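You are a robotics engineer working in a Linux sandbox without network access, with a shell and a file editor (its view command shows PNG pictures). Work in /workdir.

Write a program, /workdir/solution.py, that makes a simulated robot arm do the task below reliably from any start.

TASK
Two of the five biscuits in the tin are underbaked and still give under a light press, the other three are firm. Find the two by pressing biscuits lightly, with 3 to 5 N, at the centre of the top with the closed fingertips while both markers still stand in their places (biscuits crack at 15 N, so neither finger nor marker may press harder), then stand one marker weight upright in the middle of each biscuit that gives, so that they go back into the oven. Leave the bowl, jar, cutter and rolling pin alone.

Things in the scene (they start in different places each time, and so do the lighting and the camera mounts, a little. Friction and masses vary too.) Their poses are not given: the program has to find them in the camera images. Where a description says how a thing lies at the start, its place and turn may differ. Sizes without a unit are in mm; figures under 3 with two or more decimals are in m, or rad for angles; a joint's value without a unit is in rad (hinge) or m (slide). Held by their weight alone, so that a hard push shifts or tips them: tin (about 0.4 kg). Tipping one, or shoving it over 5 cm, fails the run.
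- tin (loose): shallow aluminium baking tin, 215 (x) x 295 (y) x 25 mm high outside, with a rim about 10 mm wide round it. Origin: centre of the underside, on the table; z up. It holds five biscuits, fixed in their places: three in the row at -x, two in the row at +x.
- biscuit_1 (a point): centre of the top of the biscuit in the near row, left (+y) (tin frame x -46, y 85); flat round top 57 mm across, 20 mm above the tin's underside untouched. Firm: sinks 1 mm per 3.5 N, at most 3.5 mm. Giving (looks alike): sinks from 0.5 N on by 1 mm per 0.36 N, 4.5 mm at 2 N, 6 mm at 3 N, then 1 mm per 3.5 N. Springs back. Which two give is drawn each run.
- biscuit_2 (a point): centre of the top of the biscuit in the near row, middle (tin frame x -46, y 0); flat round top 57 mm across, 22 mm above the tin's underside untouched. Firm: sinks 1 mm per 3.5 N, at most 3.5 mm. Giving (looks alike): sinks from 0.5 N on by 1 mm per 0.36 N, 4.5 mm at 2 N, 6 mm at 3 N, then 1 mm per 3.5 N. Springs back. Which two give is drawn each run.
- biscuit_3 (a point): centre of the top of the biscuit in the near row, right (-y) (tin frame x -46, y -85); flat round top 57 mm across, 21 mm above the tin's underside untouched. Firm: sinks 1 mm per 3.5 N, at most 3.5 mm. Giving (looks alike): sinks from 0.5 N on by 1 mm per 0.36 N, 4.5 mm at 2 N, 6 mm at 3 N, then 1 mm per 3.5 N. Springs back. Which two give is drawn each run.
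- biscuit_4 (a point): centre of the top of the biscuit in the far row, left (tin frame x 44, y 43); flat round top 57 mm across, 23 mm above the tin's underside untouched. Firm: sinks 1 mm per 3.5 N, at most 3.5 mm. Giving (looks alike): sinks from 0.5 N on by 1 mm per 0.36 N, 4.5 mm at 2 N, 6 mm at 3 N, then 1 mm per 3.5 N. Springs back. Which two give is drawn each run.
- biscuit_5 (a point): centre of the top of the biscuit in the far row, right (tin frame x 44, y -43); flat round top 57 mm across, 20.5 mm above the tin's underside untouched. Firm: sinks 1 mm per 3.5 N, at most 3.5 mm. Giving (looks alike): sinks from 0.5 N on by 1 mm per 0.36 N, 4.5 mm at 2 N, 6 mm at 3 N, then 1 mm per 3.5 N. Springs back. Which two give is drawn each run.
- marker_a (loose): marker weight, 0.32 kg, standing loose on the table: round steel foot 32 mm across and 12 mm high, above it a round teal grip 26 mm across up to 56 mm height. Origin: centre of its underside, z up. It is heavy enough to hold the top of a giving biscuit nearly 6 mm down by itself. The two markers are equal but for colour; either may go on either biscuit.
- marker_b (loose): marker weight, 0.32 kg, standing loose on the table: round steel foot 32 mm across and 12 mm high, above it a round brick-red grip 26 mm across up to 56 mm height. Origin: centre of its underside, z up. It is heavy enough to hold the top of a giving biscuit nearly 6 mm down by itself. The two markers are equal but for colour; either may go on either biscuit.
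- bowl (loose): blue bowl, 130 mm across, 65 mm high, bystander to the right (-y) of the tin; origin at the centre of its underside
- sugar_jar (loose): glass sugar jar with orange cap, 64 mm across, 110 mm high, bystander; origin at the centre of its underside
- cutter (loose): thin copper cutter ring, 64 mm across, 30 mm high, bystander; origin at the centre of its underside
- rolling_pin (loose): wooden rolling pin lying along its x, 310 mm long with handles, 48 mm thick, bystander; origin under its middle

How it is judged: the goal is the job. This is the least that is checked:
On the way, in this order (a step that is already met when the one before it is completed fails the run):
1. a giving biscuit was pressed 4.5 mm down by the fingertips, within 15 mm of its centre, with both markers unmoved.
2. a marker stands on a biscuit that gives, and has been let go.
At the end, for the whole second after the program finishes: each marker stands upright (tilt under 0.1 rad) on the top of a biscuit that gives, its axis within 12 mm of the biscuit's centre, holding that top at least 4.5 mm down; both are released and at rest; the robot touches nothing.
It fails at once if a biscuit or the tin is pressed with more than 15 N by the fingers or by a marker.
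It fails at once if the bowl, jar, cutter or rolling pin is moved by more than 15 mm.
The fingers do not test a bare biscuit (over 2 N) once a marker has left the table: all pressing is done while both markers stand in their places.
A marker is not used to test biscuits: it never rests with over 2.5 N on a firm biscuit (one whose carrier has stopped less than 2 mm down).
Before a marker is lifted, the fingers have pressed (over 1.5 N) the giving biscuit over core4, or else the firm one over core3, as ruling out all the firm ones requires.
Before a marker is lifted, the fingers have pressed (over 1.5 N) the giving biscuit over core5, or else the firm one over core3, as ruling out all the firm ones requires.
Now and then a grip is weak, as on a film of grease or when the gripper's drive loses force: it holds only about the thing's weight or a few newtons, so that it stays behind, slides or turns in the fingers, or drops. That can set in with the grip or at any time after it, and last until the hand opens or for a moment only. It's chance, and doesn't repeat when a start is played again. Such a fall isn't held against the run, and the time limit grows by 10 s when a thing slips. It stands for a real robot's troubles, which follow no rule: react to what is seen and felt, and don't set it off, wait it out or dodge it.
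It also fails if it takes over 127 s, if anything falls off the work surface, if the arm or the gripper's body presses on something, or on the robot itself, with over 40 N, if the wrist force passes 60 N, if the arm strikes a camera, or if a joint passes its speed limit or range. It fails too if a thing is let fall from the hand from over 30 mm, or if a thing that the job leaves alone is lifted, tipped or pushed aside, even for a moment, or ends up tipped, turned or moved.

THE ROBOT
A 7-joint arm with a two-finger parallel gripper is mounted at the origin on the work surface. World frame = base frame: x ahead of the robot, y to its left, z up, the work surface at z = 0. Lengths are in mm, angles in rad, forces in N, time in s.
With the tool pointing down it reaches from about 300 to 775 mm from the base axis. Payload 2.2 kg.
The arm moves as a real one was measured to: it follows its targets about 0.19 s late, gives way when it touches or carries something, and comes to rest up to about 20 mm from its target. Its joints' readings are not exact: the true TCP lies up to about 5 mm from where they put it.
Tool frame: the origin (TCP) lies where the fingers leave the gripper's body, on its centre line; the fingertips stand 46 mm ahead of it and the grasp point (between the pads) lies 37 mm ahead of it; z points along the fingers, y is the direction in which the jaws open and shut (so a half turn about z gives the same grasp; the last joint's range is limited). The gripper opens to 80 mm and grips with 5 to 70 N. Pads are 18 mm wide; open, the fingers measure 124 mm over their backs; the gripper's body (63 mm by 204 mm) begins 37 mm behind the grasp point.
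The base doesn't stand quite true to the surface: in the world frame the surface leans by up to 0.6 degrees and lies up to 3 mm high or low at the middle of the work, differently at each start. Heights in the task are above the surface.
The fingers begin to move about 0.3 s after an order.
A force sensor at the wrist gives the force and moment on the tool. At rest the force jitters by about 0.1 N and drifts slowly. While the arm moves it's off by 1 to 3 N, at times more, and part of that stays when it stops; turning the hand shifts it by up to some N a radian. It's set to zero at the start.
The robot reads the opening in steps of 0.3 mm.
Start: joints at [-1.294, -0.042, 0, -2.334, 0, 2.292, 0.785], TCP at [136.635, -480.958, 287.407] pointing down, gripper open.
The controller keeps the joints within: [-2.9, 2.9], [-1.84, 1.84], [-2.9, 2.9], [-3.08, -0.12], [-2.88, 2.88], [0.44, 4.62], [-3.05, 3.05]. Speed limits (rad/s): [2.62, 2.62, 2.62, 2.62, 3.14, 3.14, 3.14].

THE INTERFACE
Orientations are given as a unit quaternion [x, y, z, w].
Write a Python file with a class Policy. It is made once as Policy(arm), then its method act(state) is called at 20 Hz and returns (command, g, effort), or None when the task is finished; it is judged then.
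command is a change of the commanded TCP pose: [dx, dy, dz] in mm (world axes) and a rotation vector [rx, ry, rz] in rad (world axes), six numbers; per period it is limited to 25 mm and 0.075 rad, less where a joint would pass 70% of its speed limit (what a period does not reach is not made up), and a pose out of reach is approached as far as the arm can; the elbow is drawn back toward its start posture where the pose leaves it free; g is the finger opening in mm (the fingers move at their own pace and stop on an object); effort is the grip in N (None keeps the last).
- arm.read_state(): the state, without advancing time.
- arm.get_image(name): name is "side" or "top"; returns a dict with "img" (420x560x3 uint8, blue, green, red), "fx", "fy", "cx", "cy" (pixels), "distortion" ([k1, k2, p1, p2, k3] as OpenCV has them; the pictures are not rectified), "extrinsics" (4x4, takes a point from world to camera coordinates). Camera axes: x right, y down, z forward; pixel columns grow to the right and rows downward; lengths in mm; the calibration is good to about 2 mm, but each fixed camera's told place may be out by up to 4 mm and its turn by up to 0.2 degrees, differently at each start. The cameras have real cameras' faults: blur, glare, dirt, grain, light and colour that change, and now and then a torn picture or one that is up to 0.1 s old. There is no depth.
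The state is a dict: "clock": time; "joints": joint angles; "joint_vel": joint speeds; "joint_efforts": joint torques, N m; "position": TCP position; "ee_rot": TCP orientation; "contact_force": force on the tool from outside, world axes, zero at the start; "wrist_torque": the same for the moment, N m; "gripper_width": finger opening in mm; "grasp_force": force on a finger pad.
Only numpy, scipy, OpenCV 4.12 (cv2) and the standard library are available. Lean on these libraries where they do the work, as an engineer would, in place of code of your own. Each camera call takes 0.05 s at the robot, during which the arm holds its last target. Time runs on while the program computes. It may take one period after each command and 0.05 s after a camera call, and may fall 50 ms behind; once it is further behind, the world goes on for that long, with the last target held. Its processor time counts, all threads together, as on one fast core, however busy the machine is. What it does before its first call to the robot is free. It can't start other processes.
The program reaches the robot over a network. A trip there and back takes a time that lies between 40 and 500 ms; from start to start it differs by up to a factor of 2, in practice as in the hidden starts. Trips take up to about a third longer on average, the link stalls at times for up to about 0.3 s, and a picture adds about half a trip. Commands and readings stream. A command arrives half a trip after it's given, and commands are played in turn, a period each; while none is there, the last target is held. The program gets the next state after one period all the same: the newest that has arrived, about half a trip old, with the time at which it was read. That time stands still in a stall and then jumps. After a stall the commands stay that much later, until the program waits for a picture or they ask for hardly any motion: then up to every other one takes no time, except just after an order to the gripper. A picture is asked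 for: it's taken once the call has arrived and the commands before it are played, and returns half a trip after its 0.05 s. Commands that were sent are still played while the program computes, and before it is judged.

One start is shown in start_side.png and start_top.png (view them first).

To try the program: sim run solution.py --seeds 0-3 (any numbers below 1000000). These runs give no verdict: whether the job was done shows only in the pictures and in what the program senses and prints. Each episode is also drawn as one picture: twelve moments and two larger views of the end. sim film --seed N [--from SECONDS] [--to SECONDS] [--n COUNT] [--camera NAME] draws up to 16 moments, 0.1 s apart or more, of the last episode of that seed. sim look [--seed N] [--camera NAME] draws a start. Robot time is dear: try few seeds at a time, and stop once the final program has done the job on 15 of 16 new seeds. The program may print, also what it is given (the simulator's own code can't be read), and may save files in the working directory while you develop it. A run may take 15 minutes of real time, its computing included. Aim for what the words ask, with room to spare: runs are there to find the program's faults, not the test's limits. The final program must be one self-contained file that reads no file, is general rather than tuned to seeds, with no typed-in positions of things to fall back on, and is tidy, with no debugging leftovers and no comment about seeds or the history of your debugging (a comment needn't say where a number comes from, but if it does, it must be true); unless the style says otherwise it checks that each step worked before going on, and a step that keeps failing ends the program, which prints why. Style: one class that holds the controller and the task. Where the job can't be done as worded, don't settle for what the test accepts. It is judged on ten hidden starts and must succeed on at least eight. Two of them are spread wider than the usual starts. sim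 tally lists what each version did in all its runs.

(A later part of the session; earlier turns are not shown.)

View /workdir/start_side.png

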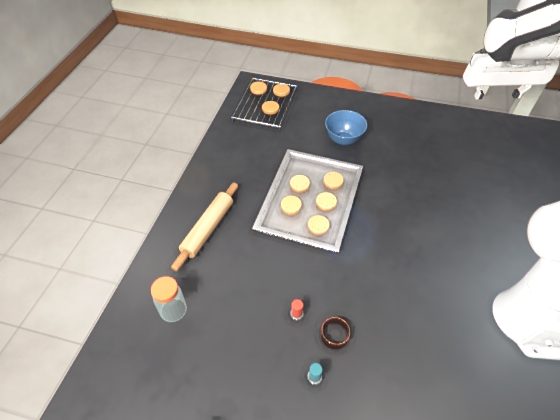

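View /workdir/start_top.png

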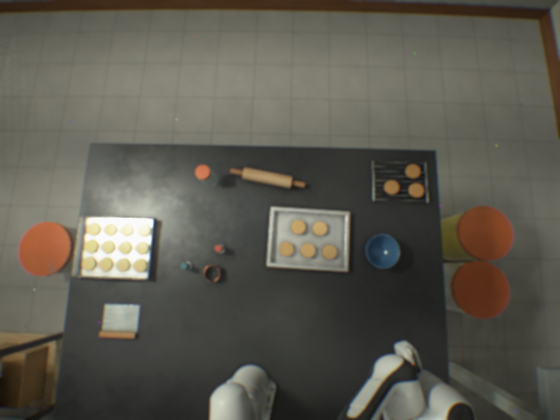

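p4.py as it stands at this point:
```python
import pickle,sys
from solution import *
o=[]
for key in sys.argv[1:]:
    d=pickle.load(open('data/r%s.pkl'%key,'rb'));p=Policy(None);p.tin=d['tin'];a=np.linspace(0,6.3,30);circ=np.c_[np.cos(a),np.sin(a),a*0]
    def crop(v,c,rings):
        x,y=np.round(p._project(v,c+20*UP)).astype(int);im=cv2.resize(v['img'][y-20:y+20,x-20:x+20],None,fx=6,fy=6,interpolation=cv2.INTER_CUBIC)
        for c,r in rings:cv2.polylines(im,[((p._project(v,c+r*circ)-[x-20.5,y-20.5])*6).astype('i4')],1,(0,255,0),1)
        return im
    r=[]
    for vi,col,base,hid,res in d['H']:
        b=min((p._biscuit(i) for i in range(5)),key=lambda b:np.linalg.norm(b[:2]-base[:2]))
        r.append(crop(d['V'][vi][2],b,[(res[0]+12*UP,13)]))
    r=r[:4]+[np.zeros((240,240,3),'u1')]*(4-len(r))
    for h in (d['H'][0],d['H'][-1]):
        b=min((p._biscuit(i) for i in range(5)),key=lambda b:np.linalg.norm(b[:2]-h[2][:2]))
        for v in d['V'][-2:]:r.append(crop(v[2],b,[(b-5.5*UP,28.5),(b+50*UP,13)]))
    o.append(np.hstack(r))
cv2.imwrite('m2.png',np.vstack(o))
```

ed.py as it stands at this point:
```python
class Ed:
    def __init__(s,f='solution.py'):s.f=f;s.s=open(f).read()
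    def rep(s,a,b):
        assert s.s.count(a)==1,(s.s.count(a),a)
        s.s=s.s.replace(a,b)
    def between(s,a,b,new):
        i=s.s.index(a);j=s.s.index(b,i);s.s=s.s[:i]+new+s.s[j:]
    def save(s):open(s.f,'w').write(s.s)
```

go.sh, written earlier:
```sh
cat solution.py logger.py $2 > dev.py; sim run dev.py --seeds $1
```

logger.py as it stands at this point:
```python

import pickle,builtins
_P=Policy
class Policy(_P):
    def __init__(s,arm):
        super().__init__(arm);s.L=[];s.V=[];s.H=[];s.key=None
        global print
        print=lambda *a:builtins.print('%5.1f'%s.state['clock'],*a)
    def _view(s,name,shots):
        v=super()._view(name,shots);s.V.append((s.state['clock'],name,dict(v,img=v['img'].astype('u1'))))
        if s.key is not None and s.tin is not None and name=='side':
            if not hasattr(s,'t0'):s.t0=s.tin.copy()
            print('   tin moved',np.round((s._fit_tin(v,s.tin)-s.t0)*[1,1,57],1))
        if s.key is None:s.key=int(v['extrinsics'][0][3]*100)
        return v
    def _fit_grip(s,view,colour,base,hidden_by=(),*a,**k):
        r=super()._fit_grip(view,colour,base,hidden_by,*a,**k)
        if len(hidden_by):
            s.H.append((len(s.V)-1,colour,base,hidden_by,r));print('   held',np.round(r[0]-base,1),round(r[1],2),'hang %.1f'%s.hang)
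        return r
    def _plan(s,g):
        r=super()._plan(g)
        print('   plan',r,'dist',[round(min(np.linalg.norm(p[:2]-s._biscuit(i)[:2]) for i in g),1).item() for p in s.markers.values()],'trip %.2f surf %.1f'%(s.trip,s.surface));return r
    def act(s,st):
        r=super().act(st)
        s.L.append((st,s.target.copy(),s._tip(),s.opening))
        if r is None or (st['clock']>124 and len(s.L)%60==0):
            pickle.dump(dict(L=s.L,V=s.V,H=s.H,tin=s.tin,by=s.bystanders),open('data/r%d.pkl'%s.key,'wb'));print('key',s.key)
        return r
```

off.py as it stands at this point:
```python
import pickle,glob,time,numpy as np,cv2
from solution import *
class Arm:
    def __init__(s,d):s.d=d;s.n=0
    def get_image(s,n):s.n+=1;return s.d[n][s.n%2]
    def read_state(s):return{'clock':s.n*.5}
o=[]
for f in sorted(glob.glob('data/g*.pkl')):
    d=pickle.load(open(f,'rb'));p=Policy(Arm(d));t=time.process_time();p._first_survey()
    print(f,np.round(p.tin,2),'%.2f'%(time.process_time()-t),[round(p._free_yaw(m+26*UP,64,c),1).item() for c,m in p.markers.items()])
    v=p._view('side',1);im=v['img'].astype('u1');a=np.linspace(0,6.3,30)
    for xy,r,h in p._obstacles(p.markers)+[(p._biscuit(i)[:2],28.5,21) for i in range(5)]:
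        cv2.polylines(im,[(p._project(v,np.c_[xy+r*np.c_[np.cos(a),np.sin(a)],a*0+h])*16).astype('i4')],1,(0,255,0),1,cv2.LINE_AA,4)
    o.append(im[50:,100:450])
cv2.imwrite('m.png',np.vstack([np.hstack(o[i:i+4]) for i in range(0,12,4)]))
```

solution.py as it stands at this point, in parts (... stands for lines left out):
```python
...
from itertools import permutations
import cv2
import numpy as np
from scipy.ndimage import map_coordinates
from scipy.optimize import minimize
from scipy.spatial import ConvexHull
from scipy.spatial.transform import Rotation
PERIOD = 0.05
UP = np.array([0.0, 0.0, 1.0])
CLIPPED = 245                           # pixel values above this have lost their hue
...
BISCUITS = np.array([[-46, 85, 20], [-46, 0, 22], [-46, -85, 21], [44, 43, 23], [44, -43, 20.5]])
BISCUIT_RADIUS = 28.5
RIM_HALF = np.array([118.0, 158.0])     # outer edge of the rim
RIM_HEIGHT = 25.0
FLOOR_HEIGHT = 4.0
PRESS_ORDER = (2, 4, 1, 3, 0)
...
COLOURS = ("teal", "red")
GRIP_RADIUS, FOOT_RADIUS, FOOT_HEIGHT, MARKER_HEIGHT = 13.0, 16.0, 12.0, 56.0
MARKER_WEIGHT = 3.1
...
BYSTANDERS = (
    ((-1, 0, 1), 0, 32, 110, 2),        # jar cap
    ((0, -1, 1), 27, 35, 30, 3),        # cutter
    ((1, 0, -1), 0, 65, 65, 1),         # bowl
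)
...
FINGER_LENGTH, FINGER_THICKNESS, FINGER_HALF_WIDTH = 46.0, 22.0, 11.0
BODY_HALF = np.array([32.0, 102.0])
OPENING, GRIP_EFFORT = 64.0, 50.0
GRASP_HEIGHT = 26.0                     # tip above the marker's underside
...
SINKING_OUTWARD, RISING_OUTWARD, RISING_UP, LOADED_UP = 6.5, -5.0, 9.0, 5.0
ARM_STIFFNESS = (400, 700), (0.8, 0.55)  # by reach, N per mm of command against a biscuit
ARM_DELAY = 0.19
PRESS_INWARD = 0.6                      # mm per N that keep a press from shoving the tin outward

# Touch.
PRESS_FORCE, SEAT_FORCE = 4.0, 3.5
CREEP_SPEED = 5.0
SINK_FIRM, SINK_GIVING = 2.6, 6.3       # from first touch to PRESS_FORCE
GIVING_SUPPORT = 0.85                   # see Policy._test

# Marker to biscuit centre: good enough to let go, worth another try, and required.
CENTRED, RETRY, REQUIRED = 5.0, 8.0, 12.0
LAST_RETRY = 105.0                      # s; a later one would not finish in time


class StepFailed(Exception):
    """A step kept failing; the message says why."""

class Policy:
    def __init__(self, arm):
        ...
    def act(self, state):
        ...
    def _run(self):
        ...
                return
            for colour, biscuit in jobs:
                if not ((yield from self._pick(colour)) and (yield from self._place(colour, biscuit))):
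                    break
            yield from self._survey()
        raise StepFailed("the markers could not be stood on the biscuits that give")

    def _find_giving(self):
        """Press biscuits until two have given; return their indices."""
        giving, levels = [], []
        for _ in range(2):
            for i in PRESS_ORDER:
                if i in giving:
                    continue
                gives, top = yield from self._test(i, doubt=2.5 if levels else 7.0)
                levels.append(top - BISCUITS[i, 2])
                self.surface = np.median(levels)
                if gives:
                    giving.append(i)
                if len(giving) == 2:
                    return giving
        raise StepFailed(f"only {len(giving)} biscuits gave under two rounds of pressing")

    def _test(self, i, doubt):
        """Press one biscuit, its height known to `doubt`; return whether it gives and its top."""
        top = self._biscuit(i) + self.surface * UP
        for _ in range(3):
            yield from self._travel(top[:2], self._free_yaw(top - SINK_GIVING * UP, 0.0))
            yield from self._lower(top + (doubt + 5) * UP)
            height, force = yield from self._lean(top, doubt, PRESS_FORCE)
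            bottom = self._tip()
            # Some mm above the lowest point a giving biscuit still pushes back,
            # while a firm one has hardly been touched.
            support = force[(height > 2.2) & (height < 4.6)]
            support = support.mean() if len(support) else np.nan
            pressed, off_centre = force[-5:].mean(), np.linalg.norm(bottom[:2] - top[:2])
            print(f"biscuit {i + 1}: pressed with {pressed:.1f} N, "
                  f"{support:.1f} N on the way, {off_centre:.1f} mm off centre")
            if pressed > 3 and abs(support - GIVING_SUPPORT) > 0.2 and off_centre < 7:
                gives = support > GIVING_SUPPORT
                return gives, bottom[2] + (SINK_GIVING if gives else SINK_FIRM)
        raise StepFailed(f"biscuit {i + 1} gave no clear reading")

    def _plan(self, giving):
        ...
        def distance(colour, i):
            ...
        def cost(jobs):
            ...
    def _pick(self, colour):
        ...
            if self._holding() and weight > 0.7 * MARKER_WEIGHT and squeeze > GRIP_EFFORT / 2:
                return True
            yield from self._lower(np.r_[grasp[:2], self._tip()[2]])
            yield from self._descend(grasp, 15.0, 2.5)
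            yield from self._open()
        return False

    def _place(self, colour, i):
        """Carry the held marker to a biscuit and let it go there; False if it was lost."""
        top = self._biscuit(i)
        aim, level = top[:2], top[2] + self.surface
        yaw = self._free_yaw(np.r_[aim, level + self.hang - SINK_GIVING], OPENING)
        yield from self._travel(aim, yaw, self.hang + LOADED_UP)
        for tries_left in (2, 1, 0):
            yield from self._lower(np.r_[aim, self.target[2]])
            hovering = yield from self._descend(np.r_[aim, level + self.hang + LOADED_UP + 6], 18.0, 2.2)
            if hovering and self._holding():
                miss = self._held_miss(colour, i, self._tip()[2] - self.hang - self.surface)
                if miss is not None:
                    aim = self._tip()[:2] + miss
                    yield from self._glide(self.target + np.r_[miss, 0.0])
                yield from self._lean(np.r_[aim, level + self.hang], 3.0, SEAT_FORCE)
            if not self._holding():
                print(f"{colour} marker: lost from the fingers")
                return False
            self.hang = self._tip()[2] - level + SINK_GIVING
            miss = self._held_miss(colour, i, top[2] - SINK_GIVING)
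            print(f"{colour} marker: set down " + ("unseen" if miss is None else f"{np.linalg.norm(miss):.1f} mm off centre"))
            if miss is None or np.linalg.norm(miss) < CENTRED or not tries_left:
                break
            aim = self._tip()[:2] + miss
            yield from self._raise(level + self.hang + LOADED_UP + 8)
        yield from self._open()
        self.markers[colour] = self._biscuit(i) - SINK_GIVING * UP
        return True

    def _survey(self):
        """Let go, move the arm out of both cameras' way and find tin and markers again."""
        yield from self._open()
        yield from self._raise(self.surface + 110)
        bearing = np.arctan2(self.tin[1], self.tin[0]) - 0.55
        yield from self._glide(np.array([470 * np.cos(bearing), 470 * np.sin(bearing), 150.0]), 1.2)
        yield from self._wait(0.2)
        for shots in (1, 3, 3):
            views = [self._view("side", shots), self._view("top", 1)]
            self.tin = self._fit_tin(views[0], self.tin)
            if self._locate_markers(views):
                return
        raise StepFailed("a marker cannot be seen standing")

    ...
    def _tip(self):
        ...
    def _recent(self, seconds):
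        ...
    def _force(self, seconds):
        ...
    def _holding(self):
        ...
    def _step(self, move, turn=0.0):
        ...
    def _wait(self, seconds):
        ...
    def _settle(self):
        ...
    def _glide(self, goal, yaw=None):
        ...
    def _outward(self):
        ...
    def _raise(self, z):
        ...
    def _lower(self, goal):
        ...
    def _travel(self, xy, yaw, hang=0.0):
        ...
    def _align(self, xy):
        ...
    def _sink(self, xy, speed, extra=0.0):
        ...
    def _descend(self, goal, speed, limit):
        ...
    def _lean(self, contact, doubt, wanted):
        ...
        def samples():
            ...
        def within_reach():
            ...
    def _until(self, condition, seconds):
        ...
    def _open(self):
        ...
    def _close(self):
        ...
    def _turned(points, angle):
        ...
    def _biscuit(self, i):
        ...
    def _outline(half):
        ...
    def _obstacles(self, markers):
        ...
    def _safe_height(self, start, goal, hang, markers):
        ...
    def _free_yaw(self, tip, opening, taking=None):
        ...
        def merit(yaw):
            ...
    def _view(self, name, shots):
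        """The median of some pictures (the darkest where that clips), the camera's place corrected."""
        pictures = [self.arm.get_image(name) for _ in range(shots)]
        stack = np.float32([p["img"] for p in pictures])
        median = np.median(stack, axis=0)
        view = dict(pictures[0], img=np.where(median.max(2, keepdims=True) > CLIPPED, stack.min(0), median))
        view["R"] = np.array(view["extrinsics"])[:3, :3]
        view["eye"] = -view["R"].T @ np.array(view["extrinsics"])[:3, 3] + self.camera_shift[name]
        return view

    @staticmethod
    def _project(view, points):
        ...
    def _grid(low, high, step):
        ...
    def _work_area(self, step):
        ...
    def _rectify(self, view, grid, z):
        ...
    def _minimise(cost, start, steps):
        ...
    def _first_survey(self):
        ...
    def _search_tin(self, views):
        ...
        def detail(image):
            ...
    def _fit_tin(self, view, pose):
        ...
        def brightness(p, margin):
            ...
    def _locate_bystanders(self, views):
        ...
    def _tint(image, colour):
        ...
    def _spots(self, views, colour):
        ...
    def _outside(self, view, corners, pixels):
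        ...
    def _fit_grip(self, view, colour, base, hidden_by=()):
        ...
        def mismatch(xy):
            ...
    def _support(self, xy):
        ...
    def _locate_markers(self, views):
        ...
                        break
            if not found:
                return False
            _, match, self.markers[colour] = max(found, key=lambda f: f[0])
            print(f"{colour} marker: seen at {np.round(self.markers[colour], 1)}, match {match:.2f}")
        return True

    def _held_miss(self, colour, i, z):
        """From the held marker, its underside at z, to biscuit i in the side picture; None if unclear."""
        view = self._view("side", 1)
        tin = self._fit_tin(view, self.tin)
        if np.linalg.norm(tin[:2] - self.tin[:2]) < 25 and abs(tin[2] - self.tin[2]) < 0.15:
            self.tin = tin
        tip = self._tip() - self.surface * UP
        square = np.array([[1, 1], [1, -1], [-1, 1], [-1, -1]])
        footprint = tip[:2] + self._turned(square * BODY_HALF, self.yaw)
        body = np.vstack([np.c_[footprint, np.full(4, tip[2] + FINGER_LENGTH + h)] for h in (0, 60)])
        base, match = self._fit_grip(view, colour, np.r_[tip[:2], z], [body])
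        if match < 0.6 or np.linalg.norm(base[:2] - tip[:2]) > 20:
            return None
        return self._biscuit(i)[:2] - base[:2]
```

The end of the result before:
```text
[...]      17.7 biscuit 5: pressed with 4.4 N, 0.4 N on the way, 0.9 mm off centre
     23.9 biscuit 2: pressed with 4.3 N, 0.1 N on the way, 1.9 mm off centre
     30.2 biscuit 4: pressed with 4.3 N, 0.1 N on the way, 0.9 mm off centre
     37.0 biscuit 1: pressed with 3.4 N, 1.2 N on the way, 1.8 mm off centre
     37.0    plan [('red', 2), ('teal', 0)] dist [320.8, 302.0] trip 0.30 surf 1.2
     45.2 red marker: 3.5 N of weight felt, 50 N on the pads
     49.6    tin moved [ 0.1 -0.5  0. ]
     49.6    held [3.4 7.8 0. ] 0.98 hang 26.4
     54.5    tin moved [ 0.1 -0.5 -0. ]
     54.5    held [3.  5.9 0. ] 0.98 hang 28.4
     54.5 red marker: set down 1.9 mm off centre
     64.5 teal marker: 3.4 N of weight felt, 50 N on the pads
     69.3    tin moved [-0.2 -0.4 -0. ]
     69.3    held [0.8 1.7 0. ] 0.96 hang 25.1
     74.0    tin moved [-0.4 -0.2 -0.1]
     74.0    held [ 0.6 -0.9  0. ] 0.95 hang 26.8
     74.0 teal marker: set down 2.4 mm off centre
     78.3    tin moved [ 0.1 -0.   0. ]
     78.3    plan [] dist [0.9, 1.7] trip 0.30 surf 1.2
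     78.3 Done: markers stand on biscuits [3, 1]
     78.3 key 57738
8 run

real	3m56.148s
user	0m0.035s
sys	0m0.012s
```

```bash
cd /workdir; python3 p4.py 55700 57588 57412 56135 56724 55285 57738
cat > p6.py <<'E'
import pickle,glob,cv2
from solution import *
np.set_printoptions(precision=2,suppress=True,linewidth=200)
rows=[];ims=[]
for f in sorted(glob.glob('data/r*.pkl')):
    d=pickle.load(open(f,'rb'));L=d['L'];t=np.array([l[0]['clock'] for l in L]);k=np.r_[True,np.diff(t)>0];L=[l for l,q in zip(L,k) if q];t=t[k]
    P=np.array([l[2] for l in L]);F=np.array([l[0]['contact_force'][2] for l in L]);O=np.array([l[3] for l in L]);end=np.argmax(O>0)+15
    from scipy.signal import find_peaks
    pk,_=find_peaks(-P[:end,2],prominence=10)
    im=np.full((240,400,3),255,'u1')
    for v in range(6):cv2.line(im,(0,200-40*v),(400,200-40*v),(220,)*3)
    for j,c in zip(pk,[(0,0,220),(0,150,0),(220,0,0),(0,0,0),(200,0,200),(0,200,200)]):
        h=P[:j+1,2]-P[j,2];a=np.where(h>17)[0][-1];h=h[a:];ff=F[a:j+1]
        b=np.mean(ff[(h>6.8)&(h<14)]);w=lambda lo,hi:ff[(h>lo)&(h<hi)].mean()-b
        rows.append([w(2.2,4.6),w(1,5),w(1,3.5),b,ff[-3:].mean()-b])
        for x,y in zip(h,ff):cv2.circle(im,(int(10+x*22),int(200-40*y)),1,c,-1)
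    ims.append(im)
R=np.array(rows);g=R[:,1]>1
for m in(g,~g):print(m.sum(),R[m].mean(0),R[m].std(0),R[m].min(0),R[m].max(0))
cv2.imwrite('m.png',np.vstack([np.hstack(ims[:4]),np.hstack(ims[4:8])]))
E
python3 p6.py
```

View /workdir/m2.png

View /workdir/m.png

```text
18 [1.52 1.63 1.89 0.01 4.13] [0.16 0.15 0.15 0.24 0.35] [ 1.24  1.36  1.64 -0.67  3.57] [1.82 1.96 2.32 0.34 4.82]
23 [ 0.25  0.46  0.58 -0.08  4.33] [0.21 0.18 0.18 0.25 0.31] [-0.01  0.2   0.19 -0.69  3.6 ] [0.67 0.78 0.89 0.32 5.  ]
```

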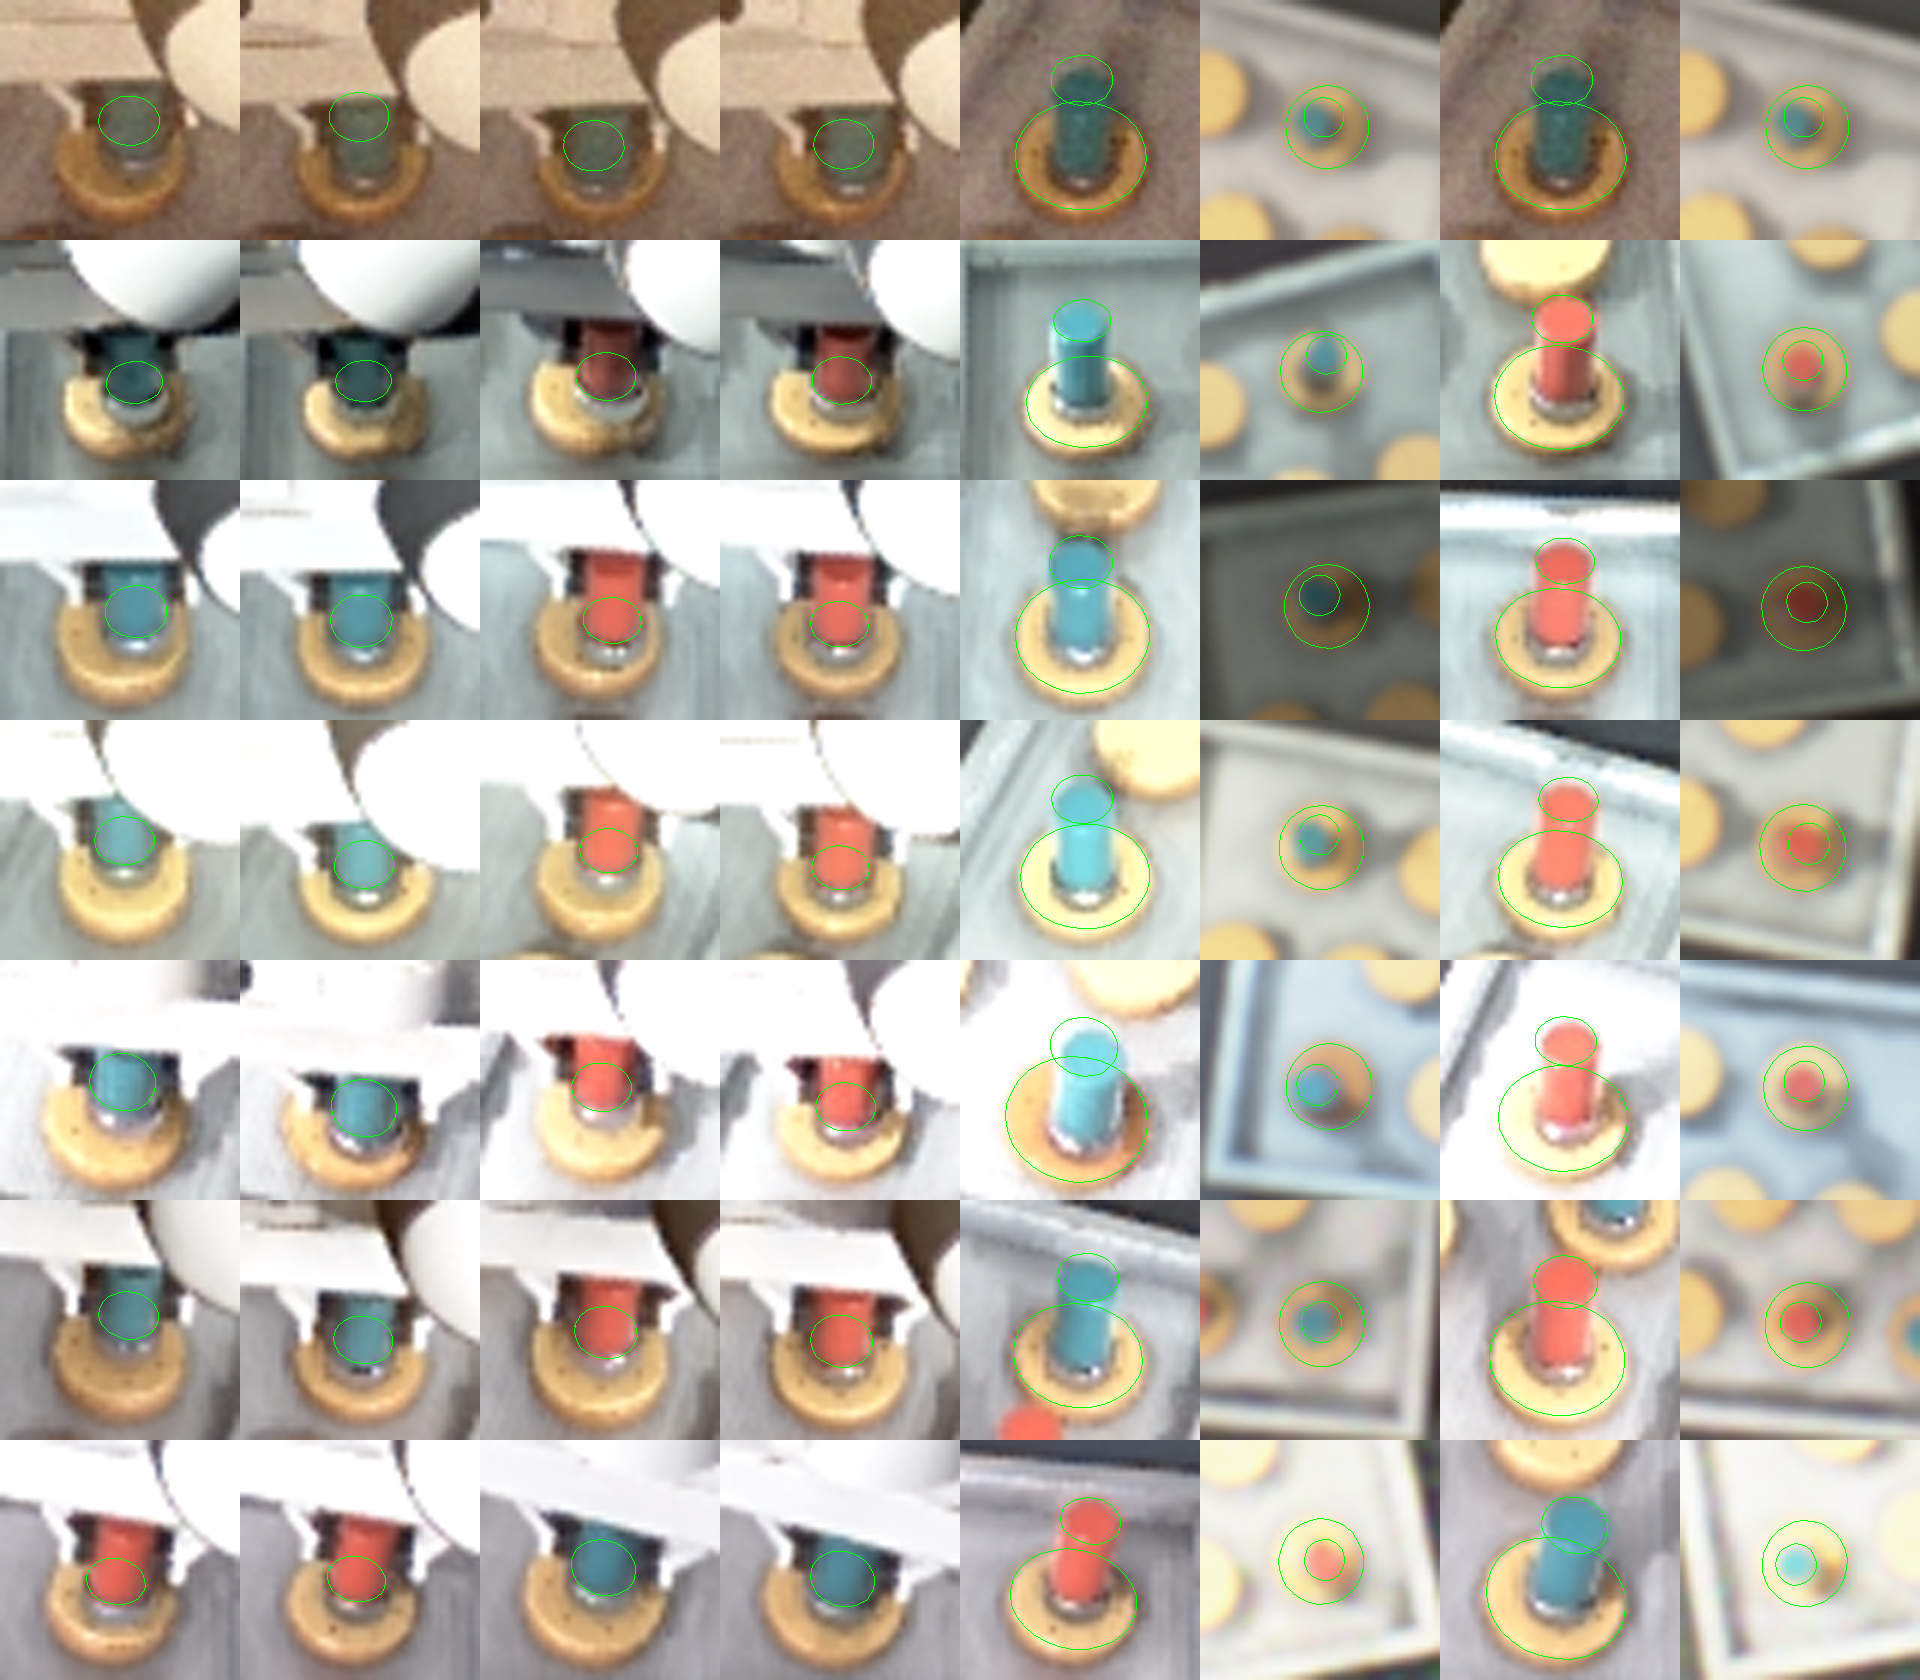

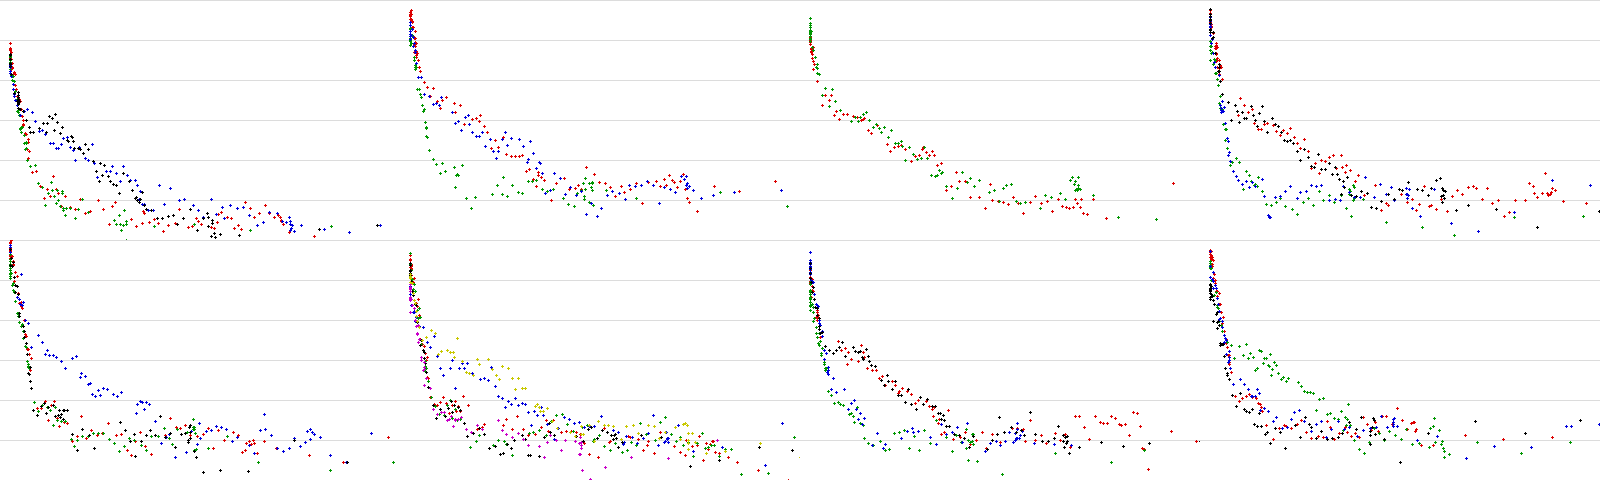

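```bash
cd /workdir; cat > t6.py <<'E'
import pickle,glob
from solution import *
np.set_printoptions(precision=2,suppress=True,linewidth=200)
for f in sorted(glob.glob('data/r*.pkl')):
    d=pickle.load(open(f,'rb'));p=Policy(None);p.tin=d['tin']
    for vi,col,base,hid,res in d['H']:
        if col!='teal':continue
        v=d['V'][vi][2];img=v['img'].astype('f4');out=[]
        for mode in(0,1,2):
            g=p._work_area(15) if mode<2 else p.tin[:2]+p._turned(p._grid(-RIM_HALF+5,RIM_HALF-5,8),p.tin[2])
            im,ok=p._rectify(dict(v,img=img),g,10.);m=np.median(im[ok]/(im[ok].mean(1,keepdims=True)+1),0)
            gain=m.mean()/m if mode else 1
            r=p._fit_grip(dict(v,img=img*gain),col,base,hid);out.append(np.r_[(r[0]-base)[:2],r[1]])
        print(f,*out,gain)
E
python3 t6.py
```

```text
data/r55198.pkl [-0.22  1.47  0.96] [-0.52  2.14  0.9 ] [-0.38  2.04  0.92] [1.1  0.98 0.93]
data/r55198.pkl [0.2  0.48 0.95] [0.13 0.54 0.89] [0.15 0.53 0.91] [1.1  0.98 0.93]
data/r55285.pkl [-2.22 -4.89  0.94] [-2.29 -4.58  0.95] [-2.26 -4.84  0.92] [1.01 1.   0.99]
data/r55285.pkl [-2.43 -5.86  0.94] [-2.49 -5.59  0.94] [-2.48 -5.78  0.92] [1.01 1.   0.99]
data/r55700.pkl [ 0.55 -3.97  0.64] [-1.69 -0.04  0.8 ] [-1.5   0.22  0.85] [1.18 1.01 0.86]
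data/r55700.pkl [  3.36 -16.02   0.75] [-2.05  0.54  0.86] [-1.77 -0.53  0.86] [1.18 1.01 0.86]
data/r55700.pkl [ 1.2  -4.61  0.63] [-2.59  0.32  0.83] [-2.87  0.47  0.91] [1.18 1.01 0.86]
data/r55700.pkl [ 2.8  -4.77  0.69] [-2.17  0.97  0.87] [-1.63  0.6   0.9 ] [1.17 1.01 0.86]
data/r55700.pkl [-0.11 -6.44  0.75] [-1.61 -1.09  0.78] [-1.45 -1.71  0.82] [1.18 1.02 0.86]
data/r55700.pkl [ 1.28 -8.02  0.65] [-1.64 -2.2   0.84] [-1.04 -3.02  0.88] [1.18 1.01 0.86]
data/r56135.pkl [ 0.57 -4.21  0.88] [ 0.74 -4.35  0.96] [ 0.51 -4.1   0.9 ] [1.01 0.98 1.01]
data/r56135.pkl [-0.04 -1.94  0.91] [ 0.1  -2.24  0.97] [-0.04 -1.94  0.91] [1.01 0.98 1.01]
data/r56503.pkl [-2.19 -0.9   0.97] [-2.23 -0.79  0.98] [-2.14 -1.13  0.96] [1.01 1.   0.99]
data/r56503.pkl [-1.99 -0.64  0.98] [-1.88 -0.82  0.99] [-2.01 -0.74  0.96] [1.01 1.   0.99]
data/r56503.pkl [-1.02 -0.68  0.98] [-1.15 -0.82  0.98] [-1.01 -0.75  0.97] [1.01 1.   0.99]
data/r56503.pkl [-1.31 -0.16  0.96] [-1.27 -0.07  0.97] [-1.32 -0.35  0.95] [1.01 1.   0.99]
data/r56724.pkl [-0.85 -3.36  0.92] [-0.85 -2.93  0.89] [-0.85 -3.36  0.92] [1. 1. 1.]
data/r56724.pkl [-1.33 -1.29  0.88] [-1.41 -0.93  0.82] [-1.33 -1.29  0.88] [1. 1. 1.]
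data/r57412.pkl [-3.    0.82  0.82] [-3.05  0.85  0.94] [-2.92  0.66  0.86] [0.99 0.99 1.02]
data/r57412.pkl [-2.72 -0.34  0.81] [-2.7  -0.31  0.94] [-2.65 -0.47  0.84] [0.99 0.99 1.01]
data/r57588.pkl [-2.71  4.75  0.75] [-2.59  4.79  0.89] [-2.5   4.13  0.86] [1.   0.97 1.03]
data/r57588.pkl [-1.17  1.77  0.71] [-1.34  2.38  0.87] [-1.16  1.86  0.83] [1.   0.97 1.03]
data/r57622.pkl [6.05 1.73 0.96] [6.   1.86 0.97] [6.06 1.71 0.96] [0.97 1.01 1.02]
data/r57622.pkl [5.74 4.7  0.96] [5.7  5.2  0.96] [5.7  4.92 0.96] [0.97 1.01 1.02]
data/r57738.pkl [0.8  1.66 0.96] [0.76 0.79 0.97] [0.78 1.69 0.94] [0.99 1.01 1.  ]
data/r57738.pkl [ 0.57 -0.87  0.95] [ 0.87 -1.15  0.97] [ 0.67 -0.82  0.93] [0.99 1.01 1.  ]
```

```bash
cd /workdir; python3 - <<'E'
from ed import Ed
e=Ed()
e.rep('''        """The median of some pictures (the darkest where that clips), the camera's place corrected."""''','''        """The median of some pictures (the darkest where that clips), balanced on the grey table."""''')
e.rep('''+ self.camera_shift[name]
        return view''','''+ self.camera_shift[name]
        table, inside = self._rectify(view, self._work_area(15), 0.0)
        cast = np.median((table[inside] + 1) / (table[inside] + 1).mean(1, keepdims=True), axis=0)
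        view["img"] = np.minimum(view["img"] * (cast.max() / cast), 255)
        return view''')
e.between("    def _find_giving","    def _test(",'''    def _find_giving(self):
        """Press biscuits until two have given; return their indices."""
        gives, level, presses = {}, {}, []
        while len(presses) < 9:
            # A reading taken the wrong way puts that biscuit's top out of level with the others.
            odd = [i for i in level if abs(level[i] - self.surface) > 1.7 and presses.count(i) < 2]
            giving = [i for i in gives if gives[i]]
            if len(giving) == 2 and not odd:
                return giving
            i = odd[0] if odd else min(giving if len(giving) > 2 else
                                       [i for i in PRESS_ORDER if i not in giving], key=presses.count)
            gives[i], top = yield from self._test(i, doubt=2.5 if presses else 7.0)
            presses.append(i)
            level[i] = top - BISCUITS[i, 2]
            self.surface = np.median(list(level.values()))
        raise StepFailed("pressing does not single out two biscuits that give")

''')
e.rep("(height > 2.2) & (height < 4.6)","(height > 1.2) & (height < 3.6)")
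e.rep("GIVING_SUPPORT = 0.85                   # see Policy._test","GIVING_SUPPORT = 1.15                   # between the two kinds' forces shortly before the bottom")
e.rep('''            # Some mm above the lowest point a giving biscuit still pushes back,
            # while a firm one has hardly been touched.''','''            # A few mm above the lowest point a giving biscuit already pushes back
            # with about 2 N, while a firm one has hardly been touched.''')
e.between("    def _place(self","    def _survey",'''    def _place(self, colour, i):
        """Carry the held marker to a biscuit and let it go there; False if it slipped."""
        top = self._biscuit(i)
        touching = top + (self.surface + self.hang) * UP
        yaw = self._free_yaw(touching - SINK_GIVING * UP, OPENING)
        yield from self._travel(top[:2], yaw, self.hang + LOADED_UP)
        yield from self._lower(np.r_[top[:2], self.target[2]])
        hovering = yield from self._descend(touching + (LOADED_UP + 6) * UP, 18.0, 2.2)
        if not (hovering and self._holding()):
            print(f"{colour} marker: " + ("slid down in" if self._holding() else "lost from") + " the fingers")
            return False
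        miss = self._held_miss(colour, i)
        if miss is None:
            print(f"{colour} marker: not seen in the hand, set down by the arm's reading")
        else:
            touching[:2] = self._tip()[:2] + miss
            yield from self._glide(self.target + np.r_[miss, 0.0])
        _, force = yield from self._lean(touching, 3.0, SEAT_FORCE)
        seated = self._holding() and force[-5:].mean() > 0.7 * MARKER_WEIGHT
        print(f"{colour} marker: " + ("set down on" if seated else "slipped over") + f" biscuit {i + 1}")
        yield from self._open()
        self.markers[colour] = self._biscuit(i) - SINK_GIVING * UP
        return seated

''')
e.rep('''    def _held_miss(self, colour, i, z):
        """From the held marker, its underside at z, to biscuit i in the side picture; None if unclear."""''','''    def _held_miss(self, colour, i):
        """The way from the held marker to biscuit i, as the side camera sees both; None if unclear."""''')
e.rep("np.r_[tip[:2], z], [body])","tip - self.hang * UP, [body])")
e.rep("match < 0.6 or np.linalg.norm(base[:2] - tip[:2]) > 20","match < 0.7 or np.linalg.norm(base[:2] - tip[:2]) > 15")
e.rep('''# Marker to biscuit centre: good enough to let go, worth another try, and required.
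CENTRED, RETRY, REQUIRED = 5.0, 8.0, 12.0''','''# Marker to biscuit centre: worth another try, and required.
RETRY, REQUIRED = 8.0, 12.0''')
e.save()
e=Ed('logger.py')
e.rep("    def _plan(s,g):","""    def _test(s,i,doubt):
        r=yield from super()._test(i,doubt);print('   level %.1f'%(r[1]-BISCUITS[i,2]),r[0]);return r
    def _plan(s,g):""")
e.save()
E
cat > inject.py <<'E'

_Q=Policy
class Policy(_Q):
    """test only: let go of the first marker in mid-carry"""
    fault=None;used=False
    def _place(s,c,i):
        if not s.used:
            s.used=True;s.fault=(s._tip()[:2].copy(),s._biscuit(i)[:2],[.15,.4,.9,.6][s.key%4]);print('fault at',s.fault[2])
        r=yield from super()._place(c,i);s.fault=None;return r
    n=0
    def act(s,st):
        r=super().act(st)
        if r is not None and s.fault is not None:
            a,b,f=s.fault
            if np.linalg.norm(s.target[:2]-a)>(f-.1)*np.linalg.norm(b-a) and s.n<5:s.n+=1;return r[0],30.,r[2]
        return r
E
sed -i 's/p._free_yaw(m+26\*UP,64,c),1).item()/float(p._free_yaw(m+26*UP,64,c)),1)/' off.py; python3 off.py | grep -o "match.*" | tr '\n' ' '; bash go.sh 10-13 inject.py | grep -v "drawn\|tin moved"
```

```text
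match 0.94 match 0.97 match 0.99 match 0.99 match 0.98 match 0.98 match 0.97 match 0.99 match 0.97 match 0.89 match 0.95 match 0.99 match 0.99 match 0.99 match 0.99 match 0.97 match 0.98 match 0.98 match 0.95 match 0.98 match 0.95 match 0.98 match 0.98 match 0.97 match 0.93 match 0.96 match 0.97 match 0.99 seed 10: ran (119.04 s, 2.86 s of it while the program computed)
  peaks (forces smoothed over 0.04 s; joint_speed as a share of its limit): {'wrist_N': 6.69, 'joint_speed': 0.54}
  printed:
      0.1 teal marker: seen at [405.1 231.3   0. ], match 0.97
      0.1 red marker: seen at [609.8 206.9   0. ], match 0.99
     10.8 biscuit 3: pressed with 4.1 N, 0.1 N on the way, 0.0 mm off centre
     10.8    level 3.4 False
     17.1 biscuit 5: pressed with 3.8 N, 0.2 N on the way, 0.8 mm off centre
     17.1    level 3.5 False
     24.7 biscuit 2: pressed with 4.1 N, 1.8 N on the way, 1.7 mm off centre
     24.7    level 3.6 True
     30.9 biscuit 4: pressed with 3.7 N, 0.4 N on the way, 0.7 mm off centre
     30.9    level 3.7 False
     38.3 biscuit 1: pressed with 3.7 N, 2.1 N on the way, 1.5 mm off centre
     38.3    level 3.9 True
     38.3    plan [('teal', 1), ('red', 0)] dist [289.7, 264.1] trip 0.34 surf 3.6
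     46.8 teal marker: 3.5 N of weight felt, 50 N on the pads
     46.8 fault at 0.15
     51.4 teal marker: lost from the fingers
     55.3 teal marker: seen at [451.7 160.5   0. ], match 0.79
     55.3 red marker: seen at [609.7 206.9   0. ], match 0.99
     55.3    plan [('teal', 1), ('red', 0)] dist [263.8, 207.6] trip 0.34 surf 3.6
     62.9 teal marker: the fingers closed to 12 mm
     67.4 teal marker: seen at [446.7 167.2   0. ], match 0.80
     67.4 red marker: seen at [609.8 206.9   0. ], match 0.99
     67.4    plan [('teal', 1), ('red', 0)] dist [263.9, 215.6] trip 0.34 surf 3.6
     74.8 teal marker: the fingers closed to 9 mm
     79.4 teal marker: seen at [443.5 174.5   0. ], match 0.82
     79.4 red marker: seen at [609.7 207.    0. ], match 0.99
     79.4    plan [('teal', 1), ('red', 0)] dist [264.0, 223.5] trip 0.34 surf 3.6
     86.9 teal marker: the fingers closed to 9 mm
     91.4 teal marker: seen at [443.8 181.9   0. ], match 0.78
     91.4 red marker: seen at [609.7 206.9   0. ], match 0.99
     91.4    plan [('teal', 1), ('red', 0)] dist [263.9, 230.5] trip 0.34 surf 3.6
     99.0 teal marker: the fingers closed to 3 mm
    103.6 teal marker: seen at [443.  187.8   0. ], match 0.81
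    103.6 red marker: seen at [609.7 206.8   0. ], match 0.99
    103.6    plan [('teal', 1), ('red', 0)] dist [263.8, 236.3] trip 0.34 surf 3.6
    111.3 teal marker: the fingers closed to 2 mm
    115.9 teal marker: seen at [440.7 193.1   0. ], match 0.82
    115.9 red marker: seen at [609.8 206.8   0. ], match 0.99
    115.9 Stopped at 116 s: the markers could not be stood on the biscuits that give
    115.9 key 57172
seed 11: ran (108.37 s, 2.83 s of it while the program computed)
  peaks (forces smoothed over 0.04 s; joint_speed as a share of its limit): {'wrist_N': 4.85, 'joint_speed': 0.32}
  printed:
      0.1 teal marker: seen at [505.9 242.5   0. ], match 0.97
      0.1 red marker: seen at [384.5 349.8   0. ], match 0.97
     10.6 biscuit 3: pressed with 3.7 N, 0.6 N on the way, 0.4 mm off centre
     10.6    level -1.3 False
     16.6 biscuit 5: pressed with 4.0 N, 0.8 N on the way, 0.9 mm off centre
     16.6    level -0.8 False
     22.7 biscuit 2: pressed with 4.1 N, 0.7 N on the way, 1.5 mm off centre
     22.7    level -1.6 False
     29.4 biscuit 4: pressed with 3.8 N, 1.7 N on the way, 0.7 mm off centre
     29.4    level -1.0 True
     36.7 biscuit 1: pressed with 4.3 N, 1.9 N on the way, 1.8 mm off centre
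     36.7    level -2.1 True
     36.7    plan [('teal', 3), ('red', 0)] dist [353.5, 465.8] trip 0.19 surf -1.3
     44.9 teal marker: 3.4 N of weight felt, 50 N on the pads
     44.9 fault at 0.9
     48.1 teal marker: lost from the fingers
     51.9 teal marker: seen at [519.7 -87.6   4. ], match 0.94
     51.9 red marker: seen at [383.4 349.5   0. ], match 0.90
     51.9    plan [('teal', 3), ('red', 0)] dist [471.0, 55.5] trip 0.19 surf -1.3
     58.7 teal marker: the fingers closed to 10 mm
     63.0 teal marker: seen at [516.4 -86.5   4. ], match 0.94
     63.0 red marker: seen at [384.3 349.3   0. ], match 0.96
     63.0    plan [('teal', 3), ('red', 0)] dist [470.8, 53.3] trip 0.19 surf -1.3
     69.5 teal marker: the fingers closed to 4 mm
     73.6 teal marker: seen at [523.1 -88.1   4. ], match 0.94
     73.6 red marker: seen at [384.1 349.    0. ], match 0.94
     73.6    plan [('teal', 3), ('red', 0)] dist [470.4, 58.3] trip 0.19 surf -1.3
     80.2 teal marker: the fingers closed to 4 mm
     84.3 teal marker: seen at [515.9 -86.7   4. ], match 0.94
     84.3 red marker: seen at [384.6 350.    0. ], match 0.98
     84.3    plan [('teal', 3), ('red', 0)] dist [471.4, 52.7] trip 0.19 surf -1.3
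     90.7 teal marker: the fingers closed to 8 mm
     94.9 teal marker: seen at [523.5 -88.4   4. ], match 0.94
     94.9 red marker: seen at [384.7 350.    0. ], match 0.99
     94.9    plan [('teal', 3), ('red', 0)] dist [471.5, 58.6] trip 0.19 surf -1.3
    101.7 teal marker: the fingers closed to 5 mm
    105.9 teal marker: seen at [515.9 -86.7   4. ], match 0.94
    105.9 red marker: seen at [384.5 349.7   0. ], match 0.97
    105.9 Stopped at 106 s: the markers could not be stood on the biscuits that give
    105.9 key 56066
seed 12: ran (85.08 s, 1.45 s of it while the program computed)
  peaks (forces smoothed over 0.04 s; joint_speed as a share of its limit): {'wrist_N': 5.29, 'joint_speed': 0.33}
  printed:
      0.1 teal marker: seen at [576.2 363.7   0. ], match 0.93
      0.1 red marker: seen at [617.7 249.4   0. ], match 0.96
     10.5 biscuit 3: pressed with 3.7 N, 0.5 N on the way, 0.2 mm off centre
     10.5    level 2.2 False
     16.5 biscuit 5: pressed with 3.7 N, 0.4 N on the way, 0.9 mm off centre
     16.5    level 3.2 False
     23.5 biscuit 2: pressed with 3.8 N, 1.6 N on the way, 1.6 mm off centre
     23.5    level 2.0 True
     30.9 biscuit 4: pressed with 4.1 N, 1.9 N on the way, 0.5 mm off centre
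     30.9    level 2.7 True
     30.9    plan [('red', 3), ('teal', 1)] dist [359.8, 241.3] trip 0.24 surf 2.5
     39.1 red marker: 2.9 N of weight felt, 50 N on the pads
     39.1 fault at 0.9
     41.9 red marker: lost from the fingers
     45.6 teal marker: seen at [576.2 363.7   0. ], match 0.93
     45.6 red marker: seen at [638.5  19.9  16.7], match 0.94
     45.6    plan [('teal', 1), ('red', 3)] dist [360.1, 11.9] trip 0.24 surf 2.5
     54.6 teal marker: 3.3 N of weight felt, 50 N on the pads
     58.9    held [0.9 0.3 0. ] 0.95 hang 25.2
     63.4 teal marker: set down on biscuit 2
     71.2 red marker: 2.9 N of weight felt, 50 N on the pads
     73.8    held [ 3.  -1.1  0. ] 0.88 hang 25.4
     78.6 red marker: set down on biscuit 4
     82.4 teal marker: seen at [539.8 -17.2  15.7], match 0.94
     82.4 red marker: seen at [632.2  11.   16.7], match 0.94
     82.4    plan [] dist [1.0, 4.0] trip 0.24 surf 2.5
     82.4 Done: markers stand on biscuits [2, 4]
     82.4 key 57986
seed 13: ran (79.66 s, 2.87 s of it while the program computed)
  peaks (forces smoothed over 0.04 s; joint_speed as a share of its limit): {'wrist_N': 4.57, 'joint_speed': 0.26}
  printed:
      0.1 teal marker: seen at [610.9 209.9   0. ], match 0.95
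      0.1 red marker: seen at [488.5 194.4   0. ], match 0.98
     10.8 biscuit 3: pressed with 3.9 N, 1.7 N on the way, 0.2 mm off centre
     10.8    level 2.2 True
     17.8 biscuit 5: pressed with 4.2 N, 1.8 N on the way, 1.1 mm off centre
     17.8    level 2.2 True
     17.8    plan [('teal', 4), ('red', 2)] dist [286.8, 279.1] trip 0.21 surf 2.2
     26.1 teal marker: 3.2 N of weight felt, 50 N on the pads
     26.1 fault at 0.15
     30.2 teal marker: lost from the fingers
     33.9 teal marker: seen at [548.9 169.4   0. ], match 0.82
     33.9 red marker: seen at [488.4 194.5   0. ], match 0.98
     33.9    plan [('teal', 4), ('red', 2)] dist [283.5, 248.4] trip 0.21 surf 2.2
     39.3 teal marker: the fingers met something on the way down
     42.5 teal marker: seen at [551.7 171.6   0. ], match 0.81
     42.5 red marker: seen at [488.5 194.4   0. ], match 0.98
     42.5    plan [('teal', 4), ('red', 2)] dist [283.5, 250.4] trip 0.21 surf 2.2
     47.8 teal marker: the fingers met something on the way down
     51.1 teal marker: seen at [552.1 173.4   0. ], match 0.81
     51.1 red marker: seen at [488.5 194.4   0. ], match 0.98
     51.1    plan [('teal', 4), ('red', 2)] dist [283.4, 252.2] trip 0.21 surf 2.2
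     56.5 teal marker: the fingers met something on the way down
     59.8 teal marker: seen at [553.9 172.3   0. ], match 0.80
     59.8 red marker: seen at [488.4 194.5   0. ], match 0.98
     59.8    plan [('teal', 4), ('red', 2)] dist [283.5, 251.0] trip 0.21 surf 2.2
     65.2 teal marker: the fingers met something on the way down
     68.4 teal marker: seen at [555.5 174.8   0. ], match 0.81
     68.4 red marker: seen at [488.5 194.4   0. ], match 0.98
     68.4    plan [('teal', 4), ('red', 2)] dist [283.5, 253.5] trip 0.21 surf 2.2
     73.8 teal marker: the fingers met something on the way down
     77.1 teal marker: seen at [554.9 193.2   0. ], match 0.81
     77.1 red marker: seen at [488.4 194.4   0. ], match 0.98
     77.1 Stopped at 77 s: the markers could not be stood on the biscuits that give
     77.1 key 56116
4 run
```

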